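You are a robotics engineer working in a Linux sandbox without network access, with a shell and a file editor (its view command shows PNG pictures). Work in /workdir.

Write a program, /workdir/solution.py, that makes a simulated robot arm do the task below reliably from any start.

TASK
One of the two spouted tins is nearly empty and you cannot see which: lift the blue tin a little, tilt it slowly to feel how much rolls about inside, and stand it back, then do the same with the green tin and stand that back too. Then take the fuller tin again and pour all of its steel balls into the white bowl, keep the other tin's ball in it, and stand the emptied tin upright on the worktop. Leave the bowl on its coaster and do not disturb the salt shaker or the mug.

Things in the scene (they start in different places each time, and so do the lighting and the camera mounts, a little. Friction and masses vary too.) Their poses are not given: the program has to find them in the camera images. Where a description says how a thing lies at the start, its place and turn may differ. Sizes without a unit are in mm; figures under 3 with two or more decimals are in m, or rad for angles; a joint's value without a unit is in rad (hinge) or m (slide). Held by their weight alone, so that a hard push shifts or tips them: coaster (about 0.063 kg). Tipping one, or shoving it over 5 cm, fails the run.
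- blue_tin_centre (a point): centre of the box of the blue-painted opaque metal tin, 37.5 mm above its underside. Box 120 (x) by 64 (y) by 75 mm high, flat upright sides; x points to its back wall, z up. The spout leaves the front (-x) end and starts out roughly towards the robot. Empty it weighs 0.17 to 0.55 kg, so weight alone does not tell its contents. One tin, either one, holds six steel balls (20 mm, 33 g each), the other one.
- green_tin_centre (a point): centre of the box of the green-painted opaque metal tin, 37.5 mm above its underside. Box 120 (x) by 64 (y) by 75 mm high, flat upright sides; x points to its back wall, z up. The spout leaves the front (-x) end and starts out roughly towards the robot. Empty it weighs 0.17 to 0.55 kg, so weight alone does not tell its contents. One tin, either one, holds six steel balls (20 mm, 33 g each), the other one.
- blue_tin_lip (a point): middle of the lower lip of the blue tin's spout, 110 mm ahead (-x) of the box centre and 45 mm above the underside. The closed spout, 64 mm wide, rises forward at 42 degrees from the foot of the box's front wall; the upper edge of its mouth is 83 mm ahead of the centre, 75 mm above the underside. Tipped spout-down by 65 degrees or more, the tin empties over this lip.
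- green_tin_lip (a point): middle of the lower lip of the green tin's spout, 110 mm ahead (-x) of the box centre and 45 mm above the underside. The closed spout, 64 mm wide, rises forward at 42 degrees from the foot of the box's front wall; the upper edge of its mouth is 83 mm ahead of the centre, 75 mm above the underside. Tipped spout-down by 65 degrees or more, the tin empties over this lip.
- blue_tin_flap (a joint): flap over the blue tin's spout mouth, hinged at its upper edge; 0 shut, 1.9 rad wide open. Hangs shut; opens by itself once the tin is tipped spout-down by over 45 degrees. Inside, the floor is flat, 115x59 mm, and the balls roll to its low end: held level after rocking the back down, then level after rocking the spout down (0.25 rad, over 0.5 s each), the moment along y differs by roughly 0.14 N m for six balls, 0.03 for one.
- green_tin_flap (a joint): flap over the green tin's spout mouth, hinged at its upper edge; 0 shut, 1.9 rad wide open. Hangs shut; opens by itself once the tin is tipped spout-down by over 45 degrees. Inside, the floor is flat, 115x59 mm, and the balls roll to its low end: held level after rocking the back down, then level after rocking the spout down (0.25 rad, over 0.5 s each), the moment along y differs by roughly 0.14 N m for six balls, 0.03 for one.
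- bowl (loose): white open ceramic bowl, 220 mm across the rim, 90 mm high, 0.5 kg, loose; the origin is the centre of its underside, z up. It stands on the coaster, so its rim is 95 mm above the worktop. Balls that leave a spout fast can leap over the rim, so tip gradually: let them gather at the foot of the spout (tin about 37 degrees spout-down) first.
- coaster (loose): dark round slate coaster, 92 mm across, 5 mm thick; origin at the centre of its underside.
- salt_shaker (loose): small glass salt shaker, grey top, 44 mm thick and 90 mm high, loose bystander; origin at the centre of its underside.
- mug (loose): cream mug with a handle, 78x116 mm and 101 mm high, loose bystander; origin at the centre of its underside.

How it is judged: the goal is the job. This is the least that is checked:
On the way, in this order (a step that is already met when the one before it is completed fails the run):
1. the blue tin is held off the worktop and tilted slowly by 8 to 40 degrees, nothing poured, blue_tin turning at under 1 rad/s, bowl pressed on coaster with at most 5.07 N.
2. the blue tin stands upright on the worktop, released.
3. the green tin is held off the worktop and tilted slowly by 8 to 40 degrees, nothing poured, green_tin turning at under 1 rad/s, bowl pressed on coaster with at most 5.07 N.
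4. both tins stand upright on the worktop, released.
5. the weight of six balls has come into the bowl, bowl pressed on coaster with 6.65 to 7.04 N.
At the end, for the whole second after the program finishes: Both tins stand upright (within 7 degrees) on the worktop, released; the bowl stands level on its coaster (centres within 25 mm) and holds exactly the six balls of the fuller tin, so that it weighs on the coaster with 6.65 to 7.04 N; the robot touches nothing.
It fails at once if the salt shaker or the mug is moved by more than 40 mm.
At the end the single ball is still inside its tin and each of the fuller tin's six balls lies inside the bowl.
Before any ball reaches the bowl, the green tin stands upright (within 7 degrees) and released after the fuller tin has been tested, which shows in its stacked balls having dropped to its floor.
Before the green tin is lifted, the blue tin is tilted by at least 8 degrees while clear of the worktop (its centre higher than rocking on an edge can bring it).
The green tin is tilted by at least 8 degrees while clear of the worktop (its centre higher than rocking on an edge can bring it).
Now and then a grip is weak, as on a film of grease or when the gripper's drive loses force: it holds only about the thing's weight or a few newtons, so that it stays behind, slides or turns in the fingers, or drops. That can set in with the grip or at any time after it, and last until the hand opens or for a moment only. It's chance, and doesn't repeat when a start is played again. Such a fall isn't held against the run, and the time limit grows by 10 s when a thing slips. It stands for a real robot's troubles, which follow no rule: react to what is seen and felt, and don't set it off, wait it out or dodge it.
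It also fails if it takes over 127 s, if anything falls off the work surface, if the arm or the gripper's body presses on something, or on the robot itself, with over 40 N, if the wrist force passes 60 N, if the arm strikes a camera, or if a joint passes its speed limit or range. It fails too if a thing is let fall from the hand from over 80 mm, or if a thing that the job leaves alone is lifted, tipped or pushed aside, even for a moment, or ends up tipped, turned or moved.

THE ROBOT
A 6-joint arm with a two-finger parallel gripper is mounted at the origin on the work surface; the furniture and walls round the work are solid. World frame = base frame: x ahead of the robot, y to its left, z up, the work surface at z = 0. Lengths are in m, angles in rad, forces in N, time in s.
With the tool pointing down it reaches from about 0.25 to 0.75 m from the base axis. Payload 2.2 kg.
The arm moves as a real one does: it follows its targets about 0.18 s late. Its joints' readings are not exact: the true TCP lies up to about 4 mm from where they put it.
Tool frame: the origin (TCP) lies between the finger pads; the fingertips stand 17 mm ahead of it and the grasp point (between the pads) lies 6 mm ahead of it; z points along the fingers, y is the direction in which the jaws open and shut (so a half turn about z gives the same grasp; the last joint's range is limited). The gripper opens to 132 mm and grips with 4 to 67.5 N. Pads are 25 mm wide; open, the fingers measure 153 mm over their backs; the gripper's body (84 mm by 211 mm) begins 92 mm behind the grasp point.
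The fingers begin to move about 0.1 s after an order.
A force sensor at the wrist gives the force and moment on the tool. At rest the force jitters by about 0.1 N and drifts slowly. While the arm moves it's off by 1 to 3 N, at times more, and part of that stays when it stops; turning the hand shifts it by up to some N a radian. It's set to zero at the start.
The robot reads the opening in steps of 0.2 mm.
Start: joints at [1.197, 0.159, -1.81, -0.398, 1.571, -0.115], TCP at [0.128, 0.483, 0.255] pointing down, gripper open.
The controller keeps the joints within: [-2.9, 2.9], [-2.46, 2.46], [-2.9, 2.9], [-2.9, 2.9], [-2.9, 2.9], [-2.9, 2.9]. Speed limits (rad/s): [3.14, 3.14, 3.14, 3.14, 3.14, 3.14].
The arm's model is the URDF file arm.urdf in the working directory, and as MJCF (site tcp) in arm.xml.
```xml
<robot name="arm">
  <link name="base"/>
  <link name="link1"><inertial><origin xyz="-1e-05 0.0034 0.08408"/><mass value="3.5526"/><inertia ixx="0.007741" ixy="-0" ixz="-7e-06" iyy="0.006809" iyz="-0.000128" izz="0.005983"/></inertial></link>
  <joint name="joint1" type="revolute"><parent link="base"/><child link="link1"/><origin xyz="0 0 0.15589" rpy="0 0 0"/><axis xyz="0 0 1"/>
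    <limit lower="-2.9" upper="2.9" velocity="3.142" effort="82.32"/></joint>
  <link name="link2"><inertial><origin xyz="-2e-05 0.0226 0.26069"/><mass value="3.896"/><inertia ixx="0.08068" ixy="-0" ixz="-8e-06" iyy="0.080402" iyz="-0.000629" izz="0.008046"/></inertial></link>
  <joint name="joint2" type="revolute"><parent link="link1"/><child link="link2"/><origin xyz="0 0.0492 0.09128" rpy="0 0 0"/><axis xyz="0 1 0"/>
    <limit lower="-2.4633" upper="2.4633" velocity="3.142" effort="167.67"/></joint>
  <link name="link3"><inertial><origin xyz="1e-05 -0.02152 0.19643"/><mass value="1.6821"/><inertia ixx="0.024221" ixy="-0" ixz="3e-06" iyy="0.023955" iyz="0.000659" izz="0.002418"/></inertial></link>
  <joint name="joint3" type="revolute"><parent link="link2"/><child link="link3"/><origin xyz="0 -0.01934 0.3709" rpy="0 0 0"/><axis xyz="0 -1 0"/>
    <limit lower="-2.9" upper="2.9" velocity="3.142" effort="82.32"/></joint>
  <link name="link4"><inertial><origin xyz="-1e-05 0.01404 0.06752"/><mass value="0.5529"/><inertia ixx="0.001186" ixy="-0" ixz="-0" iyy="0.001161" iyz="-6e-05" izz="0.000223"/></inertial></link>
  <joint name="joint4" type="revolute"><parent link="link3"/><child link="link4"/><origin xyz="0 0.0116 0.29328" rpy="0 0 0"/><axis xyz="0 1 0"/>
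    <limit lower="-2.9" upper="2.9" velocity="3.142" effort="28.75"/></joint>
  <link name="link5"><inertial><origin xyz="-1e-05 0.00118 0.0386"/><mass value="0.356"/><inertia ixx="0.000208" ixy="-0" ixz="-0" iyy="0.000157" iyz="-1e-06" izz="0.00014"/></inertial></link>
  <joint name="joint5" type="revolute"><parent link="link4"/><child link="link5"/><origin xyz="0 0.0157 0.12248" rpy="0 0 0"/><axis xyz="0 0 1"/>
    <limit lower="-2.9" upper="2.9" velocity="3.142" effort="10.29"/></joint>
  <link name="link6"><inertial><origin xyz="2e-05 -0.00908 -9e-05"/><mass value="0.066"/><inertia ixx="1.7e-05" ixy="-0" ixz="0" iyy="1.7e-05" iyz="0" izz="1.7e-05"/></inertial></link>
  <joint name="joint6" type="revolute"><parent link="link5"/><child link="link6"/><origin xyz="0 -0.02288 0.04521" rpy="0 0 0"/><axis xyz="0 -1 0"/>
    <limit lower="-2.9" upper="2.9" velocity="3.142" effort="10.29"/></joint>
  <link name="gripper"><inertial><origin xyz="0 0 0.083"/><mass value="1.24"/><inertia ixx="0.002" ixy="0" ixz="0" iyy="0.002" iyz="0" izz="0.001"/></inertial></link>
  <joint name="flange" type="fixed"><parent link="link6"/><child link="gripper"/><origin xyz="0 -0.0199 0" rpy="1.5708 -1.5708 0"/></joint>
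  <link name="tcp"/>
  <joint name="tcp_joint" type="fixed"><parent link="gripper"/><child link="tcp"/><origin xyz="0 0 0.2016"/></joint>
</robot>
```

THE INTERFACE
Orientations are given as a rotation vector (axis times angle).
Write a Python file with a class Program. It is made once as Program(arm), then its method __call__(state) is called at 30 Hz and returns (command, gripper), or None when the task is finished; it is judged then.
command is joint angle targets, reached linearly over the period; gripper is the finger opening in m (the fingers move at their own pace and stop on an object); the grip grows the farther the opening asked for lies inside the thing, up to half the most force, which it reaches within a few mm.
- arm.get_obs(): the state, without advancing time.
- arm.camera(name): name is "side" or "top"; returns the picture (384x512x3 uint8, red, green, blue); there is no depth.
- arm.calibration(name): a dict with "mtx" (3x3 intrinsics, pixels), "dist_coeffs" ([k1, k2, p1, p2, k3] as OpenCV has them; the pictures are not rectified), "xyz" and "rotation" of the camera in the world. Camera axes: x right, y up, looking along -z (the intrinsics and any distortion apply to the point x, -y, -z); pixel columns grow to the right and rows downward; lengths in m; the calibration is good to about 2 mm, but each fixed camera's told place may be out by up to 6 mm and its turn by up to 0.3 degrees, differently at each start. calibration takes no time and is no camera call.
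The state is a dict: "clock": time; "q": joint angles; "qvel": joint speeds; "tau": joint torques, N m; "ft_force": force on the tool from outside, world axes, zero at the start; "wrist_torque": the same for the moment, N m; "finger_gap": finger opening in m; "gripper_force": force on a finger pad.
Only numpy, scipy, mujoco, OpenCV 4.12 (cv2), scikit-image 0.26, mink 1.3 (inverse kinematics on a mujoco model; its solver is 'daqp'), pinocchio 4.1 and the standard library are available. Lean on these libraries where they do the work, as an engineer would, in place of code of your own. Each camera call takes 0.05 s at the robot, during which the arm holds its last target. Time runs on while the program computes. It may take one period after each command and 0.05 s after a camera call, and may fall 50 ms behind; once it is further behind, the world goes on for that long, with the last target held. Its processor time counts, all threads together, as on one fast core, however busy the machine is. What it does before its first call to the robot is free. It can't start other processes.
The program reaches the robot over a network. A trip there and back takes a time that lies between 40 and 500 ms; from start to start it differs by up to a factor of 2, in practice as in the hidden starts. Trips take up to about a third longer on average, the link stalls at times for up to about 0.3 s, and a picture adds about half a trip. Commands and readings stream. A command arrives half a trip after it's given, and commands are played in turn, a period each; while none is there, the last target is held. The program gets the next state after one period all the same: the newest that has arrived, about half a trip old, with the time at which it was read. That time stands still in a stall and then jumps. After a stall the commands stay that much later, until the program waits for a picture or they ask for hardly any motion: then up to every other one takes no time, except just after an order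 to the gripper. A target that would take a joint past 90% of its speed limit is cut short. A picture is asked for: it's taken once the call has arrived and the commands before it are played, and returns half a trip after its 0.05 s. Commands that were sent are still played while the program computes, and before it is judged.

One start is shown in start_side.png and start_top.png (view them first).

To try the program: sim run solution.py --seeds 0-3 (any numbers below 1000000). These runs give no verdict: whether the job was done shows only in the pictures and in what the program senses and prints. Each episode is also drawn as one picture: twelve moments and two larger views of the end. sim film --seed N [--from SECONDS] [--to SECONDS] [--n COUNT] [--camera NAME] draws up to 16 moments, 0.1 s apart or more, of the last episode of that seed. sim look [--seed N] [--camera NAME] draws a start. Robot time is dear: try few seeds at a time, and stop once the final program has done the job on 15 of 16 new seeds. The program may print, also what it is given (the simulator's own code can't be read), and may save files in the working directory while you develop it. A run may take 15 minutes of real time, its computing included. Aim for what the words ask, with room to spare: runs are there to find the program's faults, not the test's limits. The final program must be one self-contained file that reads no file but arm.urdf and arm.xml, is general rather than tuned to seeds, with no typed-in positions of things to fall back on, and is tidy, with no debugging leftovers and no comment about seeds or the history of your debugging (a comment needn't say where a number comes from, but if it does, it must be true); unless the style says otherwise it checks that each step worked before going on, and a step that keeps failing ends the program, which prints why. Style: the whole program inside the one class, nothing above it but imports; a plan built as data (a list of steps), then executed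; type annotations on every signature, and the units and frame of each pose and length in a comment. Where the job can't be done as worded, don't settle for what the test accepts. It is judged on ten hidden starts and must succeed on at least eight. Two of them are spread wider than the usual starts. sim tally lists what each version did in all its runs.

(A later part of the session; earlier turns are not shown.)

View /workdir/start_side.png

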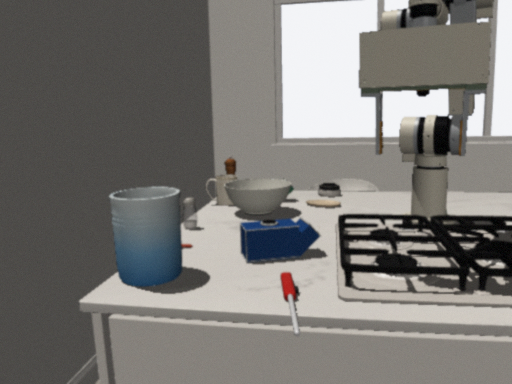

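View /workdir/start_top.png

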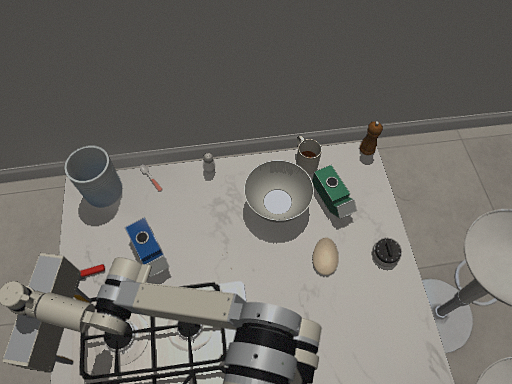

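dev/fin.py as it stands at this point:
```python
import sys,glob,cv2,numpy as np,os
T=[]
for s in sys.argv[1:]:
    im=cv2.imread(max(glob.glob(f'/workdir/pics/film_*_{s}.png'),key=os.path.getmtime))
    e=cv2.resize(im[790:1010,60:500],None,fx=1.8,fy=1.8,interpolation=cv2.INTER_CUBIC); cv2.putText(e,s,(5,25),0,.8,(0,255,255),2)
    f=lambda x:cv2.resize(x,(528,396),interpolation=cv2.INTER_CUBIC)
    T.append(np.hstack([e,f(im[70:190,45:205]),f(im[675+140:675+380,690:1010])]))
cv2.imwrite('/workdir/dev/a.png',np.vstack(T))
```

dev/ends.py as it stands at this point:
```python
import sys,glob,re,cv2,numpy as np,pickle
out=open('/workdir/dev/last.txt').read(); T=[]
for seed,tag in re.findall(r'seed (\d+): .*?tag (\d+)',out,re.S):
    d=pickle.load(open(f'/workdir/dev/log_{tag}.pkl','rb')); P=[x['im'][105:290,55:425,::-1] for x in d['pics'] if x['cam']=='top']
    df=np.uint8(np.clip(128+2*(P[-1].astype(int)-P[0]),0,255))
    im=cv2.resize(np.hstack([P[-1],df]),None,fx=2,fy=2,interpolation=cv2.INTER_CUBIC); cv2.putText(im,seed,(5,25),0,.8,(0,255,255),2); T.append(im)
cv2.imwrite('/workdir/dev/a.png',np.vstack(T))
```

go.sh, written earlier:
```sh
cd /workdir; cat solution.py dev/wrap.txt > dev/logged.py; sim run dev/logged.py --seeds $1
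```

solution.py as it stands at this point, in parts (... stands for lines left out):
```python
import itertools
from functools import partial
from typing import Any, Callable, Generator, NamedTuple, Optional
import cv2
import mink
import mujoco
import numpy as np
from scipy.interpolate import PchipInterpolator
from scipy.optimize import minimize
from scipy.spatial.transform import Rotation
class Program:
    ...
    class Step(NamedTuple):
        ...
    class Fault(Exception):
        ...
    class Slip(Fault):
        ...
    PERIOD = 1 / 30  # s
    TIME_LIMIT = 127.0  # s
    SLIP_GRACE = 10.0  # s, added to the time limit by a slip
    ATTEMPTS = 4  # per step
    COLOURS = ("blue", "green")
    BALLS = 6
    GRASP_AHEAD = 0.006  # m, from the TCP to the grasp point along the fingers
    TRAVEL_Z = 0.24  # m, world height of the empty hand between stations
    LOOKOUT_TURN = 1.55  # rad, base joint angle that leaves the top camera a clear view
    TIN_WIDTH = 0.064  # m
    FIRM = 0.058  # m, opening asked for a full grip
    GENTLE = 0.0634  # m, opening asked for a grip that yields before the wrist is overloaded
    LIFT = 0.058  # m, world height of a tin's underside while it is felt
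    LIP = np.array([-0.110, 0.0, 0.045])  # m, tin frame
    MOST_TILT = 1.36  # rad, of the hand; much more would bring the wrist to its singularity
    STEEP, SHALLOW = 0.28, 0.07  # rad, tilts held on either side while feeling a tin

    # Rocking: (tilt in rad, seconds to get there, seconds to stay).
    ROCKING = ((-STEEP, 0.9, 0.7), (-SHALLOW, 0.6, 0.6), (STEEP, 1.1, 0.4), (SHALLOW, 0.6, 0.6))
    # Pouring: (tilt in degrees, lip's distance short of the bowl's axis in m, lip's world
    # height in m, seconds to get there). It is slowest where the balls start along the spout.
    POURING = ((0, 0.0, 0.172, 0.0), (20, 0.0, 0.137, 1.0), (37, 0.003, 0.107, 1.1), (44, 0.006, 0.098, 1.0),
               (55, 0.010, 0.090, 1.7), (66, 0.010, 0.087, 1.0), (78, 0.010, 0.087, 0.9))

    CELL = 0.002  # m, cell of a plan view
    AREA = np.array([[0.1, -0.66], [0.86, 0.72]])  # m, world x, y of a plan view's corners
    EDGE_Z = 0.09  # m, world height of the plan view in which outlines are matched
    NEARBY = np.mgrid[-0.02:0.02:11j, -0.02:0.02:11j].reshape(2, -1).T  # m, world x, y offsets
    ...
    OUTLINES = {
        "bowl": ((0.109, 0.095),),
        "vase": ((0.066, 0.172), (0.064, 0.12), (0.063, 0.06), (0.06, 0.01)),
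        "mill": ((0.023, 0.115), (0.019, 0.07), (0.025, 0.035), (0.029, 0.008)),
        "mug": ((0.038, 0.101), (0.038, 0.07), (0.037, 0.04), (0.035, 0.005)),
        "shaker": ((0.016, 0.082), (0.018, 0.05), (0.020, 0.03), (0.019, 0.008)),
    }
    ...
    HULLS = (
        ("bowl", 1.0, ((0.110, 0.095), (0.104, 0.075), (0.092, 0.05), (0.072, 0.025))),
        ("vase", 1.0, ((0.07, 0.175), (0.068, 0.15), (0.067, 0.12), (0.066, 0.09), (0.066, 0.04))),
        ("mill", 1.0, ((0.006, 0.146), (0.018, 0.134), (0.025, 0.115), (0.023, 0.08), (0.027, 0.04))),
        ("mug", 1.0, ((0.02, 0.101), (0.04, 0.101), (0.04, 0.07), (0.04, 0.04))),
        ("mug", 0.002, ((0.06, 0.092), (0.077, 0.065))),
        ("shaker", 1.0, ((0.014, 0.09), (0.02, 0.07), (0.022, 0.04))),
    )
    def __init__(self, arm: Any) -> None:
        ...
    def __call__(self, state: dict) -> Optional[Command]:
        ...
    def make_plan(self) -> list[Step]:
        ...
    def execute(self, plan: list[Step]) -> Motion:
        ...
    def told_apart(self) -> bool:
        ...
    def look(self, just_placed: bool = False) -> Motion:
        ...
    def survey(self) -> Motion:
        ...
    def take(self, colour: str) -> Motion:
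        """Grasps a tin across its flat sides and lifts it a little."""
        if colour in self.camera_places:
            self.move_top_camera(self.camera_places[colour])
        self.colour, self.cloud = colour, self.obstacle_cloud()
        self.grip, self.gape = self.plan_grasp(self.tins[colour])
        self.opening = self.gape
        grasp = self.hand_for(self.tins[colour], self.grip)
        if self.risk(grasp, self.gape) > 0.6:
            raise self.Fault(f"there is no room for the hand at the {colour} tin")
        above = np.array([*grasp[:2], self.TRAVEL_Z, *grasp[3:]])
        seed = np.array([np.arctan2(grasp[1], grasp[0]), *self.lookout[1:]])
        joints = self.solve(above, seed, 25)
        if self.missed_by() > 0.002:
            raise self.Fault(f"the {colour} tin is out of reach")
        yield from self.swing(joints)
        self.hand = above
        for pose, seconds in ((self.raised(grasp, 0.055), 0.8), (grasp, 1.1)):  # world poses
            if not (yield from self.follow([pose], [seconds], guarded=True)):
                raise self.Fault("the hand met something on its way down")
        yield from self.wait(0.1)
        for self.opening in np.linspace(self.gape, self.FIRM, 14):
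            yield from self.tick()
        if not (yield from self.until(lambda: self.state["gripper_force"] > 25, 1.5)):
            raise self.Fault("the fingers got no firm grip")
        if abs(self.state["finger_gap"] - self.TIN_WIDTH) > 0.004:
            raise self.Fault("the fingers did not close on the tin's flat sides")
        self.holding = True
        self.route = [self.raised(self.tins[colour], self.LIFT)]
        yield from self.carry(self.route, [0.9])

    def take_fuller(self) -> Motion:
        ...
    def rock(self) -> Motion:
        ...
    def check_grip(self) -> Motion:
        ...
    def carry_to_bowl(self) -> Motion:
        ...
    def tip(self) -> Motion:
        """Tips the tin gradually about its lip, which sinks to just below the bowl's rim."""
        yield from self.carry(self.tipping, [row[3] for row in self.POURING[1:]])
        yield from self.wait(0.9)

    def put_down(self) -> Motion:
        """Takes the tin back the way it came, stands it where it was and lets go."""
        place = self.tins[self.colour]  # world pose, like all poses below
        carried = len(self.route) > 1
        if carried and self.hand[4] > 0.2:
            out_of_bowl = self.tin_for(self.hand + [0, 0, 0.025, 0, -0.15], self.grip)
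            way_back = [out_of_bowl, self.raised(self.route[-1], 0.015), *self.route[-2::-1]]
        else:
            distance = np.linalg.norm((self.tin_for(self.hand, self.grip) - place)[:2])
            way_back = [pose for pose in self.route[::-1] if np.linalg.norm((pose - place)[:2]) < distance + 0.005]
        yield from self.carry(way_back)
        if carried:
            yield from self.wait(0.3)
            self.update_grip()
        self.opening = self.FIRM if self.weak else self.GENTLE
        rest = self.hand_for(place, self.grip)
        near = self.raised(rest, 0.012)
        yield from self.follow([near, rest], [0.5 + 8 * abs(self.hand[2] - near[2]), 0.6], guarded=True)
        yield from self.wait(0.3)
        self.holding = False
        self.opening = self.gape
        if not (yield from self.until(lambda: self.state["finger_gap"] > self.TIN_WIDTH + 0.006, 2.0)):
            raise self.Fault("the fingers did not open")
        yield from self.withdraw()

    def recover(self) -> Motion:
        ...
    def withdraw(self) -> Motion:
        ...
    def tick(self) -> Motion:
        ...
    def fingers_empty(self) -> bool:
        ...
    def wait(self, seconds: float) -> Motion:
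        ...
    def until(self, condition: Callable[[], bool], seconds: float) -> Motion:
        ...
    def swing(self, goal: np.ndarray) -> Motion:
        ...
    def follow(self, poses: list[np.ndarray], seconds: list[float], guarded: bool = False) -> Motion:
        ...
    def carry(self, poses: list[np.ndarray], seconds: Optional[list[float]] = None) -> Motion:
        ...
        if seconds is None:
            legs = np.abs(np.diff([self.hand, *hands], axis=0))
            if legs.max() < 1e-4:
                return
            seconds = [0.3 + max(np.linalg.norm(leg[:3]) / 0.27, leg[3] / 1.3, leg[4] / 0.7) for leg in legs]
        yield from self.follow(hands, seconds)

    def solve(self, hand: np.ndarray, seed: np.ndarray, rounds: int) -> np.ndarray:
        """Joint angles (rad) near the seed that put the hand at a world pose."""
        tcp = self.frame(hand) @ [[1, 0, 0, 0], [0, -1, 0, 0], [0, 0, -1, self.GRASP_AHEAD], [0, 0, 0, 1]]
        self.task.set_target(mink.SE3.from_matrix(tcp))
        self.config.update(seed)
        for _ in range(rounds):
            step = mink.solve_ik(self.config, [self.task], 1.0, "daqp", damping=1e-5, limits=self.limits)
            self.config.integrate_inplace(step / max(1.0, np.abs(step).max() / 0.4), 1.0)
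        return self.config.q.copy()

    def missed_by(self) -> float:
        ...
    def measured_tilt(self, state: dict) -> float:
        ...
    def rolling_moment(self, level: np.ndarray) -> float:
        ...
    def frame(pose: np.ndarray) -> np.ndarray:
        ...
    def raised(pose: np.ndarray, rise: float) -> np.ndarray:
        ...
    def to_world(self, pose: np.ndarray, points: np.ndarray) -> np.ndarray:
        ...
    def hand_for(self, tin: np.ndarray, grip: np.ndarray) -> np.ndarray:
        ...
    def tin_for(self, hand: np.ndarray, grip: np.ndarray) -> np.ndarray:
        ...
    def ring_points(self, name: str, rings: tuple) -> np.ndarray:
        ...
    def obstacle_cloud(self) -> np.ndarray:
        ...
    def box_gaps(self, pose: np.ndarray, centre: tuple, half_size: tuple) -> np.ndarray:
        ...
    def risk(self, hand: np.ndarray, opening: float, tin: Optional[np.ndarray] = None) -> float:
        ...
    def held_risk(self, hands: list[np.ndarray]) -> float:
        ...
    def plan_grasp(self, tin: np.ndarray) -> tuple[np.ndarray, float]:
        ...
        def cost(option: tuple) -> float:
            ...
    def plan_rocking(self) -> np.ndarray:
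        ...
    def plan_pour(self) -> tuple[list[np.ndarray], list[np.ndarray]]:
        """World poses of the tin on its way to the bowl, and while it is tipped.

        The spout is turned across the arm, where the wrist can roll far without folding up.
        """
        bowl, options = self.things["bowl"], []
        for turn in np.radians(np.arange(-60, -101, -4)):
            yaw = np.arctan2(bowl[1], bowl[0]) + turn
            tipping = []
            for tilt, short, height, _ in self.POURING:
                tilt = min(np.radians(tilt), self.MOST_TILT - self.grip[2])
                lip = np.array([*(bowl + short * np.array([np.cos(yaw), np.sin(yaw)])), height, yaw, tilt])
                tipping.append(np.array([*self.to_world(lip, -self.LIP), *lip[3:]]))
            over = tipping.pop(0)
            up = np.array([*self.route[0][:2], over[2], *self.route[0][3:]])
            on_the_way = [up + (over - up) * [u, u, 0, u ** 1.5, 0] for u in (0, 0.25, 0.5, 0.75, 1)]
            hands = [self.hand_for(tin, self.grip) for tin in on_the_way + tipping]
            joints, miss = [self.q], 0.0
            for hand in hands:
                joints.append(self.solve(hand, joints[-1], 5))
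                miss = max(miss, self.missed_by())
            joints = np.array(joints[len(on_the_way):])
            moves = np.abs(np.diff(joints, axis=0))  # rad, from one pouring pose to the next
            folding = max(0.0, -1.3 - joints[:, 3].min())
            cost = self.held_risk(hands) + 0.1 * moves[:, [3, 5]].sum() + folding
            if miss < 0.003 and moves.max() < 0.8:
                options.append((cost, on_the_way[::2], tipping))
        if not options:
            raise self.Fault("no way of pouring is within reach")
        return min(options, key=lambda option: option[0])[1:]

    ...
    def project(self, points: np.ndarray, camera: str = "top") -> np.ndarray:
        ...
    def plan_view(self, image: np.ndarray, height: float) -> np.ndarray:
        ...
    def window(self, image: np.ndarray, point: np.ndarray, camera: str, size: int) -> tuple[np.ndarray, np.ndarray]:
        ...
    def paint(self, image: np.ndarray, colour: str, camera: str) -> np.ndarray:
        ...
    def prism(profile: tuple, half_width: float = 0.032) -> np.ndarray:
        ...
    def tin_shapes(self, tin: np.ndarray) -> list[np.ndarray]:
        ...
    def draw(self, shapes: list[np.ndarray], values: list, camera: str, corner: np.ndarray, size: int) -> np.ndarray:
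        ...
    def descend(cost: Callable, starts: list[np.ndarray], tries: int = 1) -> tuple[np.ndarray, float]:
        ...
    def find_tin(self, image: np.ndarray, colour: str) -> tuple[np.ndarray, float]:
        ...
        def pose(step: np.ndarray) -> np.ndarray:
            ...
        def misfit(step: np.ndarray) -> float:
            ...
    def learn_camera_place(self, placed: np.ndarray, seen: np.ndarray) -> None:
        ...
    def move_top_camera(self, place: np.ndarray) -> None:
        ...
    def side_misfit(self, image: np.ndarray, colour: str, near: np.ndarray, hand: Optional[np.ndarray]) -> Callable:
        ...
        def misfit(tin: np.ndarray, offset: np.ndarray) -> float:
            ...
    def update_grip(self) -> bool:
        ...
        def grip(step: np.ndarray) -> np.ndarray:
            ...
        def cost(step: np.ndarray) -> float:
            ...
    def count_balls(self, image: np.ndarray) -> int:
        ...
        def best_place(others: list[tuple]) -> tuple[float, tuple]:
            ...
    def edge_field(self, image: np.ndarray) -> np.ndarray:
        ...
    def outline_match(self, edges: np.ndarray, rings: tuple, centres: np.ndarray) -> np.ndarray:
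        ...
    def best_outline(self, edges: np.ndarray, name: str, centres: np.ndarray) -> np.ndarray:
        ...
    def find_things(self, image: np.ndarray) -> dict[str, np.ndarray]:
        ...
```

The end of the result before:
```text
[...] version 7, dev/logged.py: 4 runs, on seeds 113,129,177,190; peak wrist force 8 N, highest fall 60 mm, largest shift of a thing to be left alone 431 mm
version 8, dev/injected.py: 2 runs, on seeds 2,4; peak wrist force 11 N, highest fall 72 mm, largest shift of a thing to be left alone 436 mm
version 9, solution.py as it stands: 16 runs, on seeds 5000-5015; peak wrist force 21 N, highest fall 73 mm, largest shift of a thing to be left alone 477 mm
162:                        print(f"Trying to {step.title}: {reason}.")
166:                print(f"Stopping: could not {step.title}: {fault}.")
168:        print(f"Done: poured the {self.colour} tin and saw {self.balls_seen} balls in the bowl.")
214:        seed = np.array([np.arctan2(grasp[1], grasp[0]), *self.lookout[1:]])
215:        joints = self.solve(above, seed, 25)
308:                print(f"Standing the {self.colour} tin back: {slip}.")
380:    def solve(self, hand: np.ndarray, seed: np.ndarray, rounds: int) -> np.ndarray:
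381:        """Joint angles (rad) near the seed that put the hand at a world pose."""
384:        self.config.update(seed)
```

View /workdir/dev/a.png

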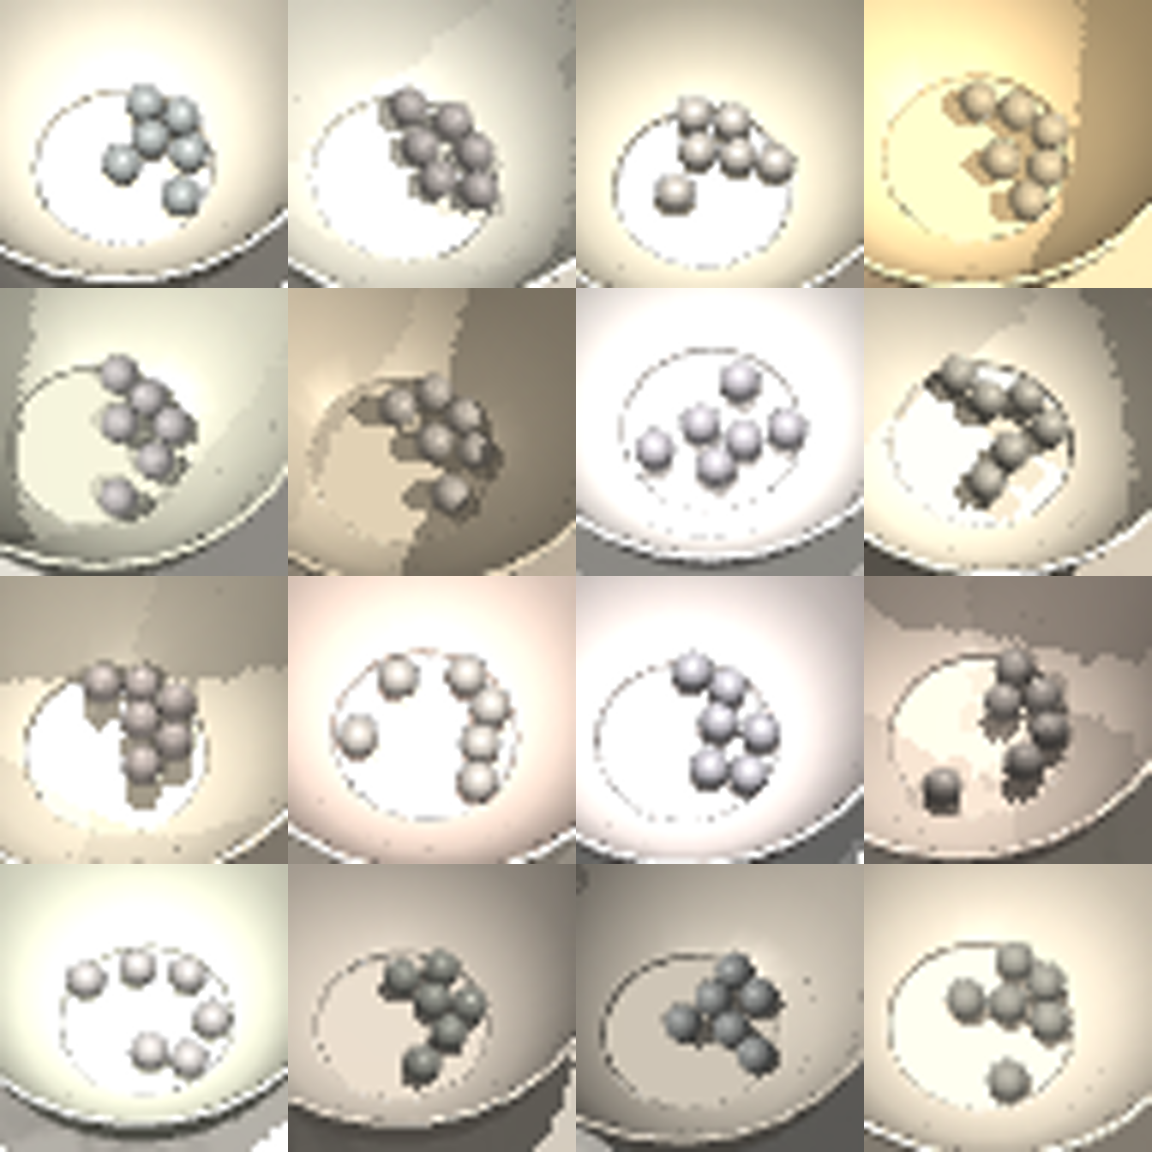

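```bash
cd /workdir; cp solution.py dev/v9.py; python3 - <<'E'
s=open('solution.py').read()
def rep(a,b):
    global s
    assert s.count(a)==1,(s.count(a),a); s=s.replace(a,b)
i=s.index("    POURING = "); j=s.index("\n\n",i)
s=s[:i]+'''    POURING = ((0, 0.0, 0.172, 0.0), (20, 0.005, 0.133, 1.0), (37, 0.014, 0.094, 1.1), (44, 0.016, 0.078, 1.0),
               (55, 0.010, 0.068, 1.7), (66, 0.004, 0.067, 1.0), (78, 0.0, 0.072, 0.9))'''+s[j:]
rep("lip's distance short of the bowl's axis","lip's distance past the bowl's axis")
rep("for tilt, short, height, _ in","for tilt, past, height, _ in"); rep("bowl + short * np","bowl - past * np")
rep("which sinks to just below the bowl's rim","which sinks into the bowl so that the balls drop little")
rep("self.hand + [0, 0, 0.025, 0, -0.15]","self.hand + [0, 0, 0.04, 0, -0.15]")
rep("        seed = np.array([np.arctan2","        guess = np.array([np.arctan2"); rep("self.solve(above, seed, 25)","self.solve(above, guess, 25)")
rep("seed: np.ndarray","guess: np.ndarray"); rep("near the seed that","near a guess that"); rep("self.config.update(seed)","self.config.update(guess)")
open('solution.py','w').write(s)
E
awk 'length>120' solution.py
for i in 0 1 2 3; do OMP_NUM_THREADS=1 python3 dev/offline.py $i > dev/off$i.txt 2>&1 & done; wait; cat dev/off?.txt > dev/off.txt; wc -l dev/off.txt; grep -A12 Trace dev/off.txt | head -30; for c in 6 7 9 10; do echo col $c; sort -g -r -k$c dev/off.txt | head -3; done; echo median; sort -g -k6 dev/off.txt | sed -n 130p
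```

```text
258 dev/off.txt
col 6
looks/136.png blue 0.154 0.021 0.008 0.076 0.151 0.246 1.47 2.04 0.88 0.02 0.93 0.0 | [-0.032  0.048  0.08 ] 0.084 -77.0
looks/155.png green 0.074 0.013 0.011 0.073 0.074 0.246 1.65 2.04 0.92 0.01 0.88 0.0 | [-0.032  0.048  0.   ] 0.084 -72.0
looks/100.png green 0.031 0.012 0.007 0.072 0.064 0.246 1.65 1.89 0.87 0.0 0.82 0.02 | [-0.032  0.048  0.   ] 0.098 -73.0
col 7
looks/190.png blue 0.382 0.051 0.007 0.007 0.363 0.246 1.44 2.3 0.83 0.0 0.84 0.0 | [-0.02   0.048  0.08 ] 0.084 -76.0
looks/136.png blue 0.154 0.021 0.008 0.076 0.151 0.246 1.47 2.04 0.88 0.02 0.93 0.0 | [-0.032  0.048  0.08 ] 0.084 -77.0
looks/113.png green 0.146 0.024 0.008 0.006 0.146 0.246 1.68 2.14 0.91 0.0 0.86 0.0 | [0.004 0.048 0.   ] 0.084 -89.0
col 9
looks/151.png blue 0.0 0.0 0.006 0.006 0.006 0.246 1.74 1.9 0.9 0.04 0.88 0.0 | [-0.008  0.048  0.   ] 0.108 -72.0
looks/219.png blue 0.0 0.0 0.002 0.006 0.001 0.246 1.71 2.22 0.84 0.0 0.84 0.01 | [-0.008  0.048  0.   ] 0.108 -72.0
looks/218.png green 0.0 0.0 0.006 0.006 0.005 0.246 1.71 2.06 0.89 0.26 0.86 0.0 | [-0.008  0.048  0.   ] 0.108 -70.0
col 10
looks/183.png blue 0.0 0.0 0.002 0.006 0.001 0.246 1.68 2.79 0.92 0.01 0.85 0.01 | [-0.008  0.048  0.   ] 0.108 -79.0
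looks/177.png green 0.0 0.002 0.002 0.006 0.002 0.246 1.2899999999999998 2.79 0.93 0.23 0.91 0.0 | [-0.008  0.048  0.   ] 0.108 -99.0
looks/177.png blue 0.064 0.002 0.003 0.067 0.064 0.246 1.68 2.79 0.93 0.23 0.91 0.0 | [-0.032  0.054  0.08 ] 0.108 -99.0
median
looks/162.png green 0.005 0.0 0.002 0.006 0.005 0.246 1.44 2.05 0.93 0.13 0.89 0.0 | [-0.008  0.048  0.   ] 0.108 -82.0
```

```bash
cd /workdir; sed -i 's/(66, 0.004, 0.067, 1.0), (78, 0.0, 0.072, 0.9)/(66, 0.004, 0.070, 1.0), (78, 0.0, 0.080, 0.9)/' solution.py
for i in 0 1 2 3; do OMP_NUM_THREADS=1 python3 dev/offline.py $i > dev/off$i.txt 2>&1 & done; wait; cat dev/off?.txt | sort -g -r -k6 | head -2
sim run solution.py --seeds 6000-6003 | grep -v drawn; sim tally solution.py | tail -1; python3 dev/fin.py 6000 6001 6002 6003
```

View /workdir/dev/a.png

```text
looks/136.png blue 0.154 0.021 0.008 0.016 0.151 0.246 1.47 2.04 0.88 0.02 0.93 0.0 | [-0.032  0.048  0.08 ] 0.084 -77.0
looks/100.png green 0.031 0.012 0.007 0.016 0.031 0.246 1.65 1.93 0.87 0.0 0.82 0.02 | [-0.032  0.048  0.   ] 0.098 -69.0
seed 6000: ran (70.58 s, 1.19 s of it while the program computed)
  peaks (forces smoothed over 0.04 s; joint_speed as a share of its limit): {'wrist_N': 8.0, 'joint_speed': 0.53}
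  printed:
    Done: poured the green tin and saw 6 balls in the bowl.
seed 6001: ran (68.22 s, 1.23 s of it while the program computed)
  peaks (forces smoothed over 0.04 s; joint_speed as a share of its limit): {'wrist_N': 6.78, 'joint_speed': 0.53}
  printed:
    Done: poured the green tin and saw 6 balls in the bowl.
seed 6002: ran (69.65 s, 1.3 s of it while the program computed)
  peaks (forces smoothed over 0.04 s; joint_speed as a share of its limit): {'wrist_N': 6.97, 'joint_speed': 0.53}
  printed:
    Done: poured the blue tin and saw 6 balls in the bowl.
seed 6003: ran (70.82 s, 1.31 s of it while the program computed)
  peaks (forces smoothed over 0.04 s; joint_speed as a share of its limit): {'wrist_N': 19.28, 'joint_speed': 0.53}
  printed:
    Done: poured the blue tin and saw 6 balls in the bowl.
4 run
version 10, solution.py as it stands: 4 runs, on seeds 6000-6003; peak wrist force 19 N, highest fall 53 mm, largest shift of a thing to be left alone 423 mm
```

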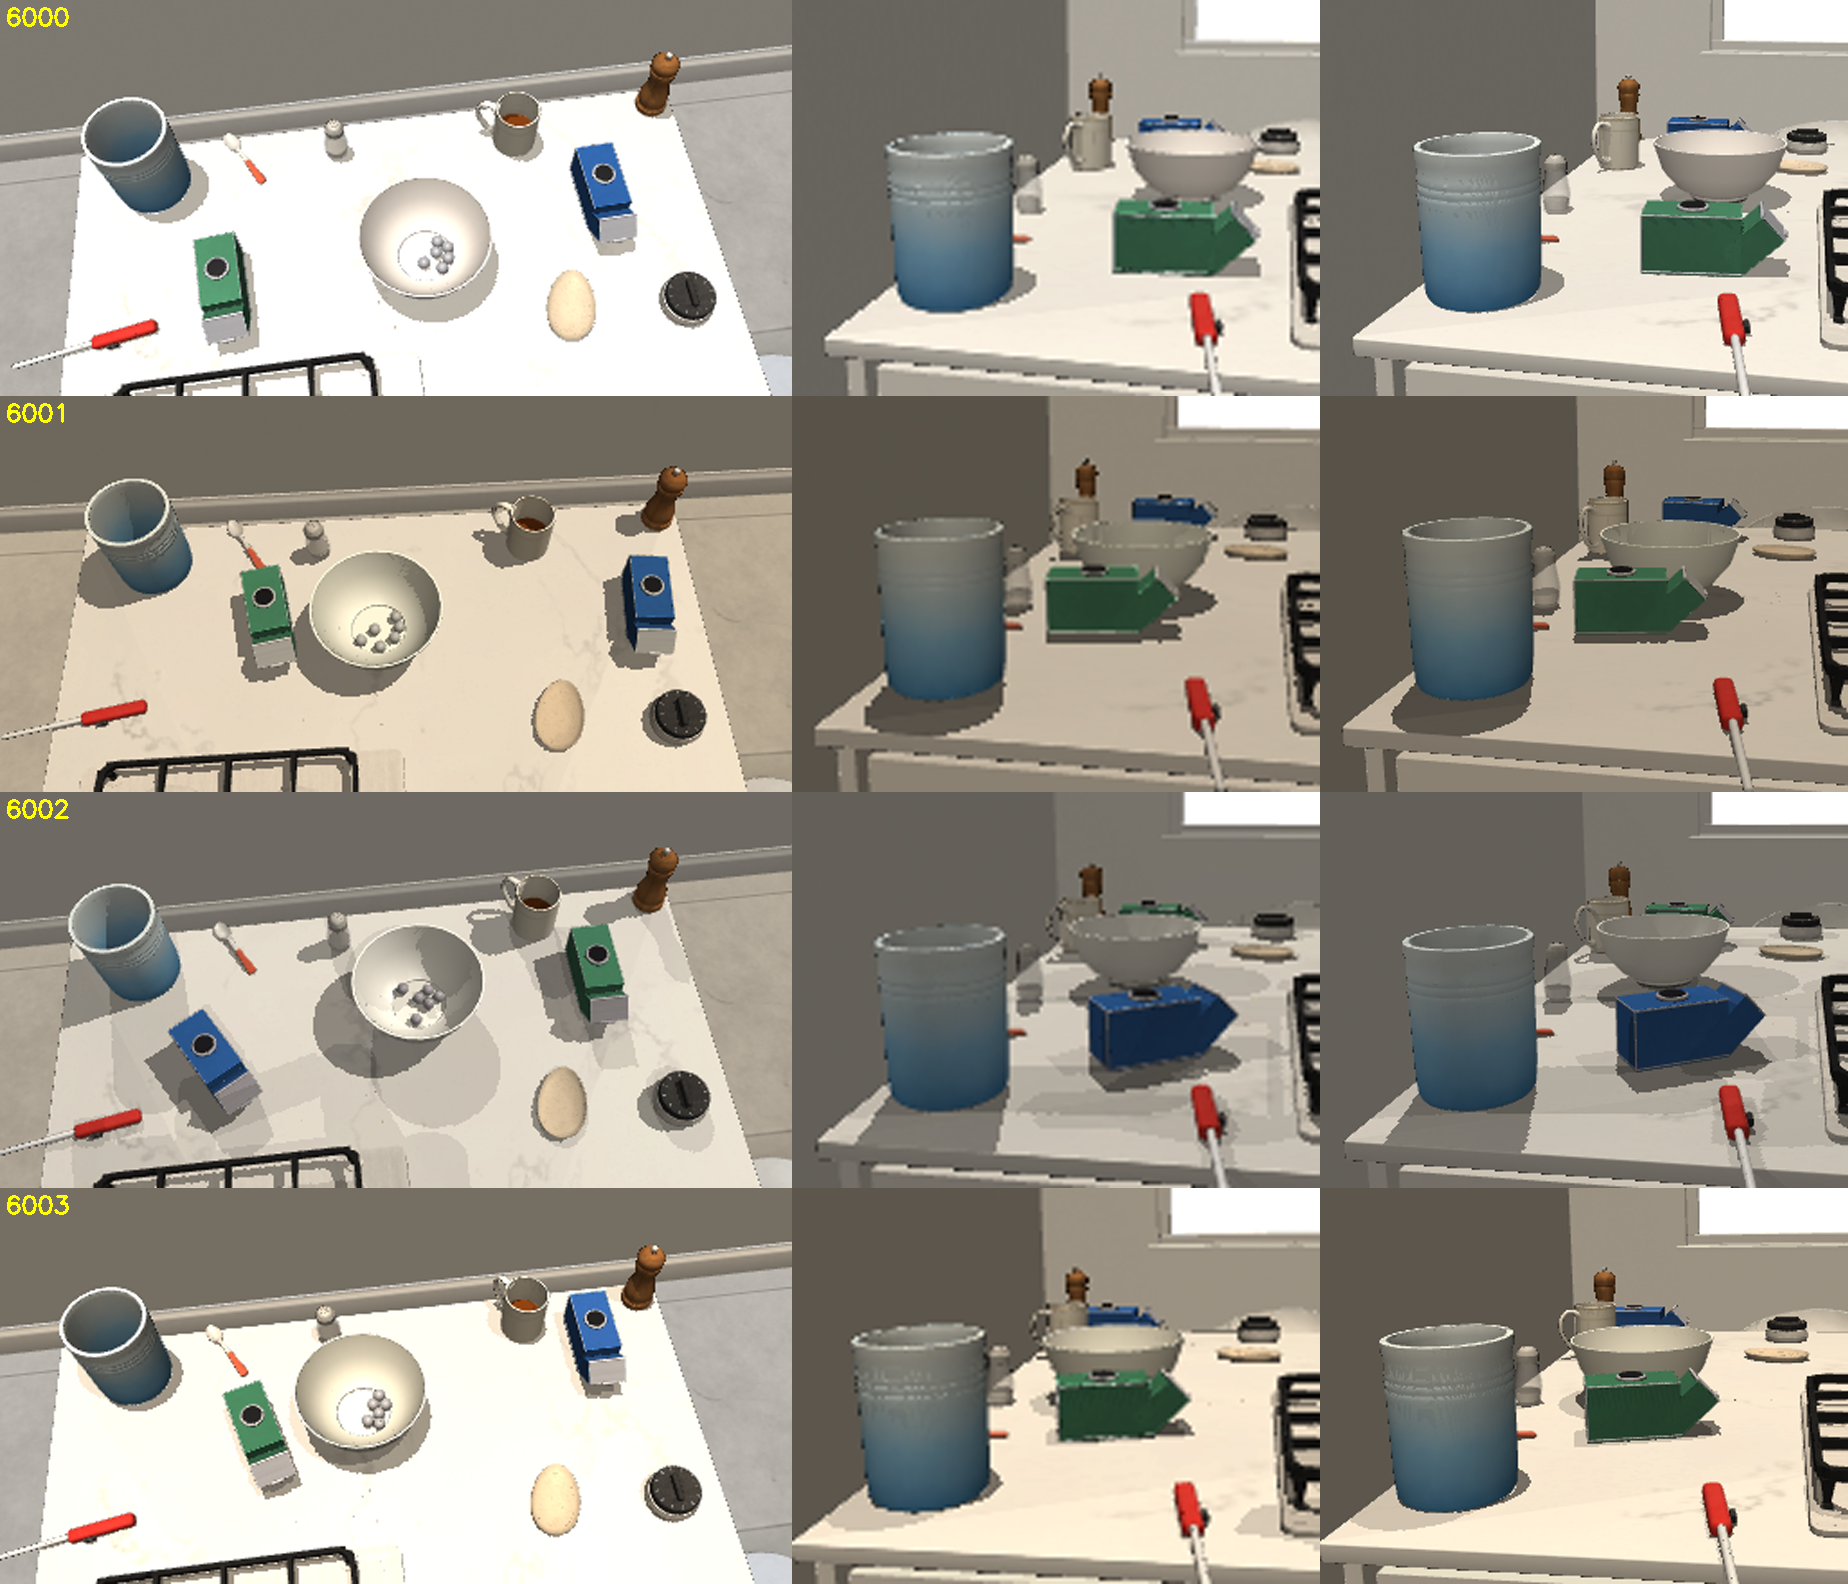

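```bash
cd /workdir; bash dev/go.sh 6003 | tee dev/last.txt; python3 dev/ends.py; cp dev/a.png dev/c.png; cd dev; python3 plot.py $(grep -o 'tag [0-9]*' last.txt | cut -c5-)
```

View /workdir/dev/a.png

View /workdir/dev/c.png

```text
seed 6003: ran (70.88 s, 1.37 s of it while the program computed)
  peaks (forces smoothed over 0.04 s; joint_speed as a share of its limit): {'wrist_N': 7.5, 'joint_speed': 0.53}
  printed:
    tag 36375
    1.6 take blue [ 0.601 -0.306 -0.008] [-0.008  0.048  0.   ] 0.108 risk 0.004
    12.4   inhand False [-0.029  2.158 -0.035 -0.851] 0.07
    15.1   inhand False [ 0.04   1.39  -0.031 -0.654] 0.07
    15.1 shift 0.160
    20.9 take green [0.496 0.292 0.279] [0.004 0.048 0.   ] 0.09 risk 0.058
    31.4   inhand False [ 0.474 -0.924 -0.107  0.372] 0.15
    34.1   inhand False [-0.023 -0.648 -0.039  0.506] 0.16
    34.1 shift 0.036
    39.2 take blue [ 0.603 -0.306 -0.007] [-0.008  0.048  0.   ] 0.108 risk 0.005
    46.1   inhand False [-0.069  0.231  0.003 -0.27 ] 0.06
    49.4   inhand False [-1.515  0.847  0.016 -0.435] 0.15
    62.2   inhand False [-0.451  0.315  0.016 -0.105] 0.06
    Done: poured the blue tin and saw 6 balls in the bowl.
    soft [21.891 21.913 21.916] camfix [0.051 6.696 0.   ] side [ 0.991 -1.151]
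seed 6003 drawn, picture: /workdir/pics/film_52_6003.png
1 run
```

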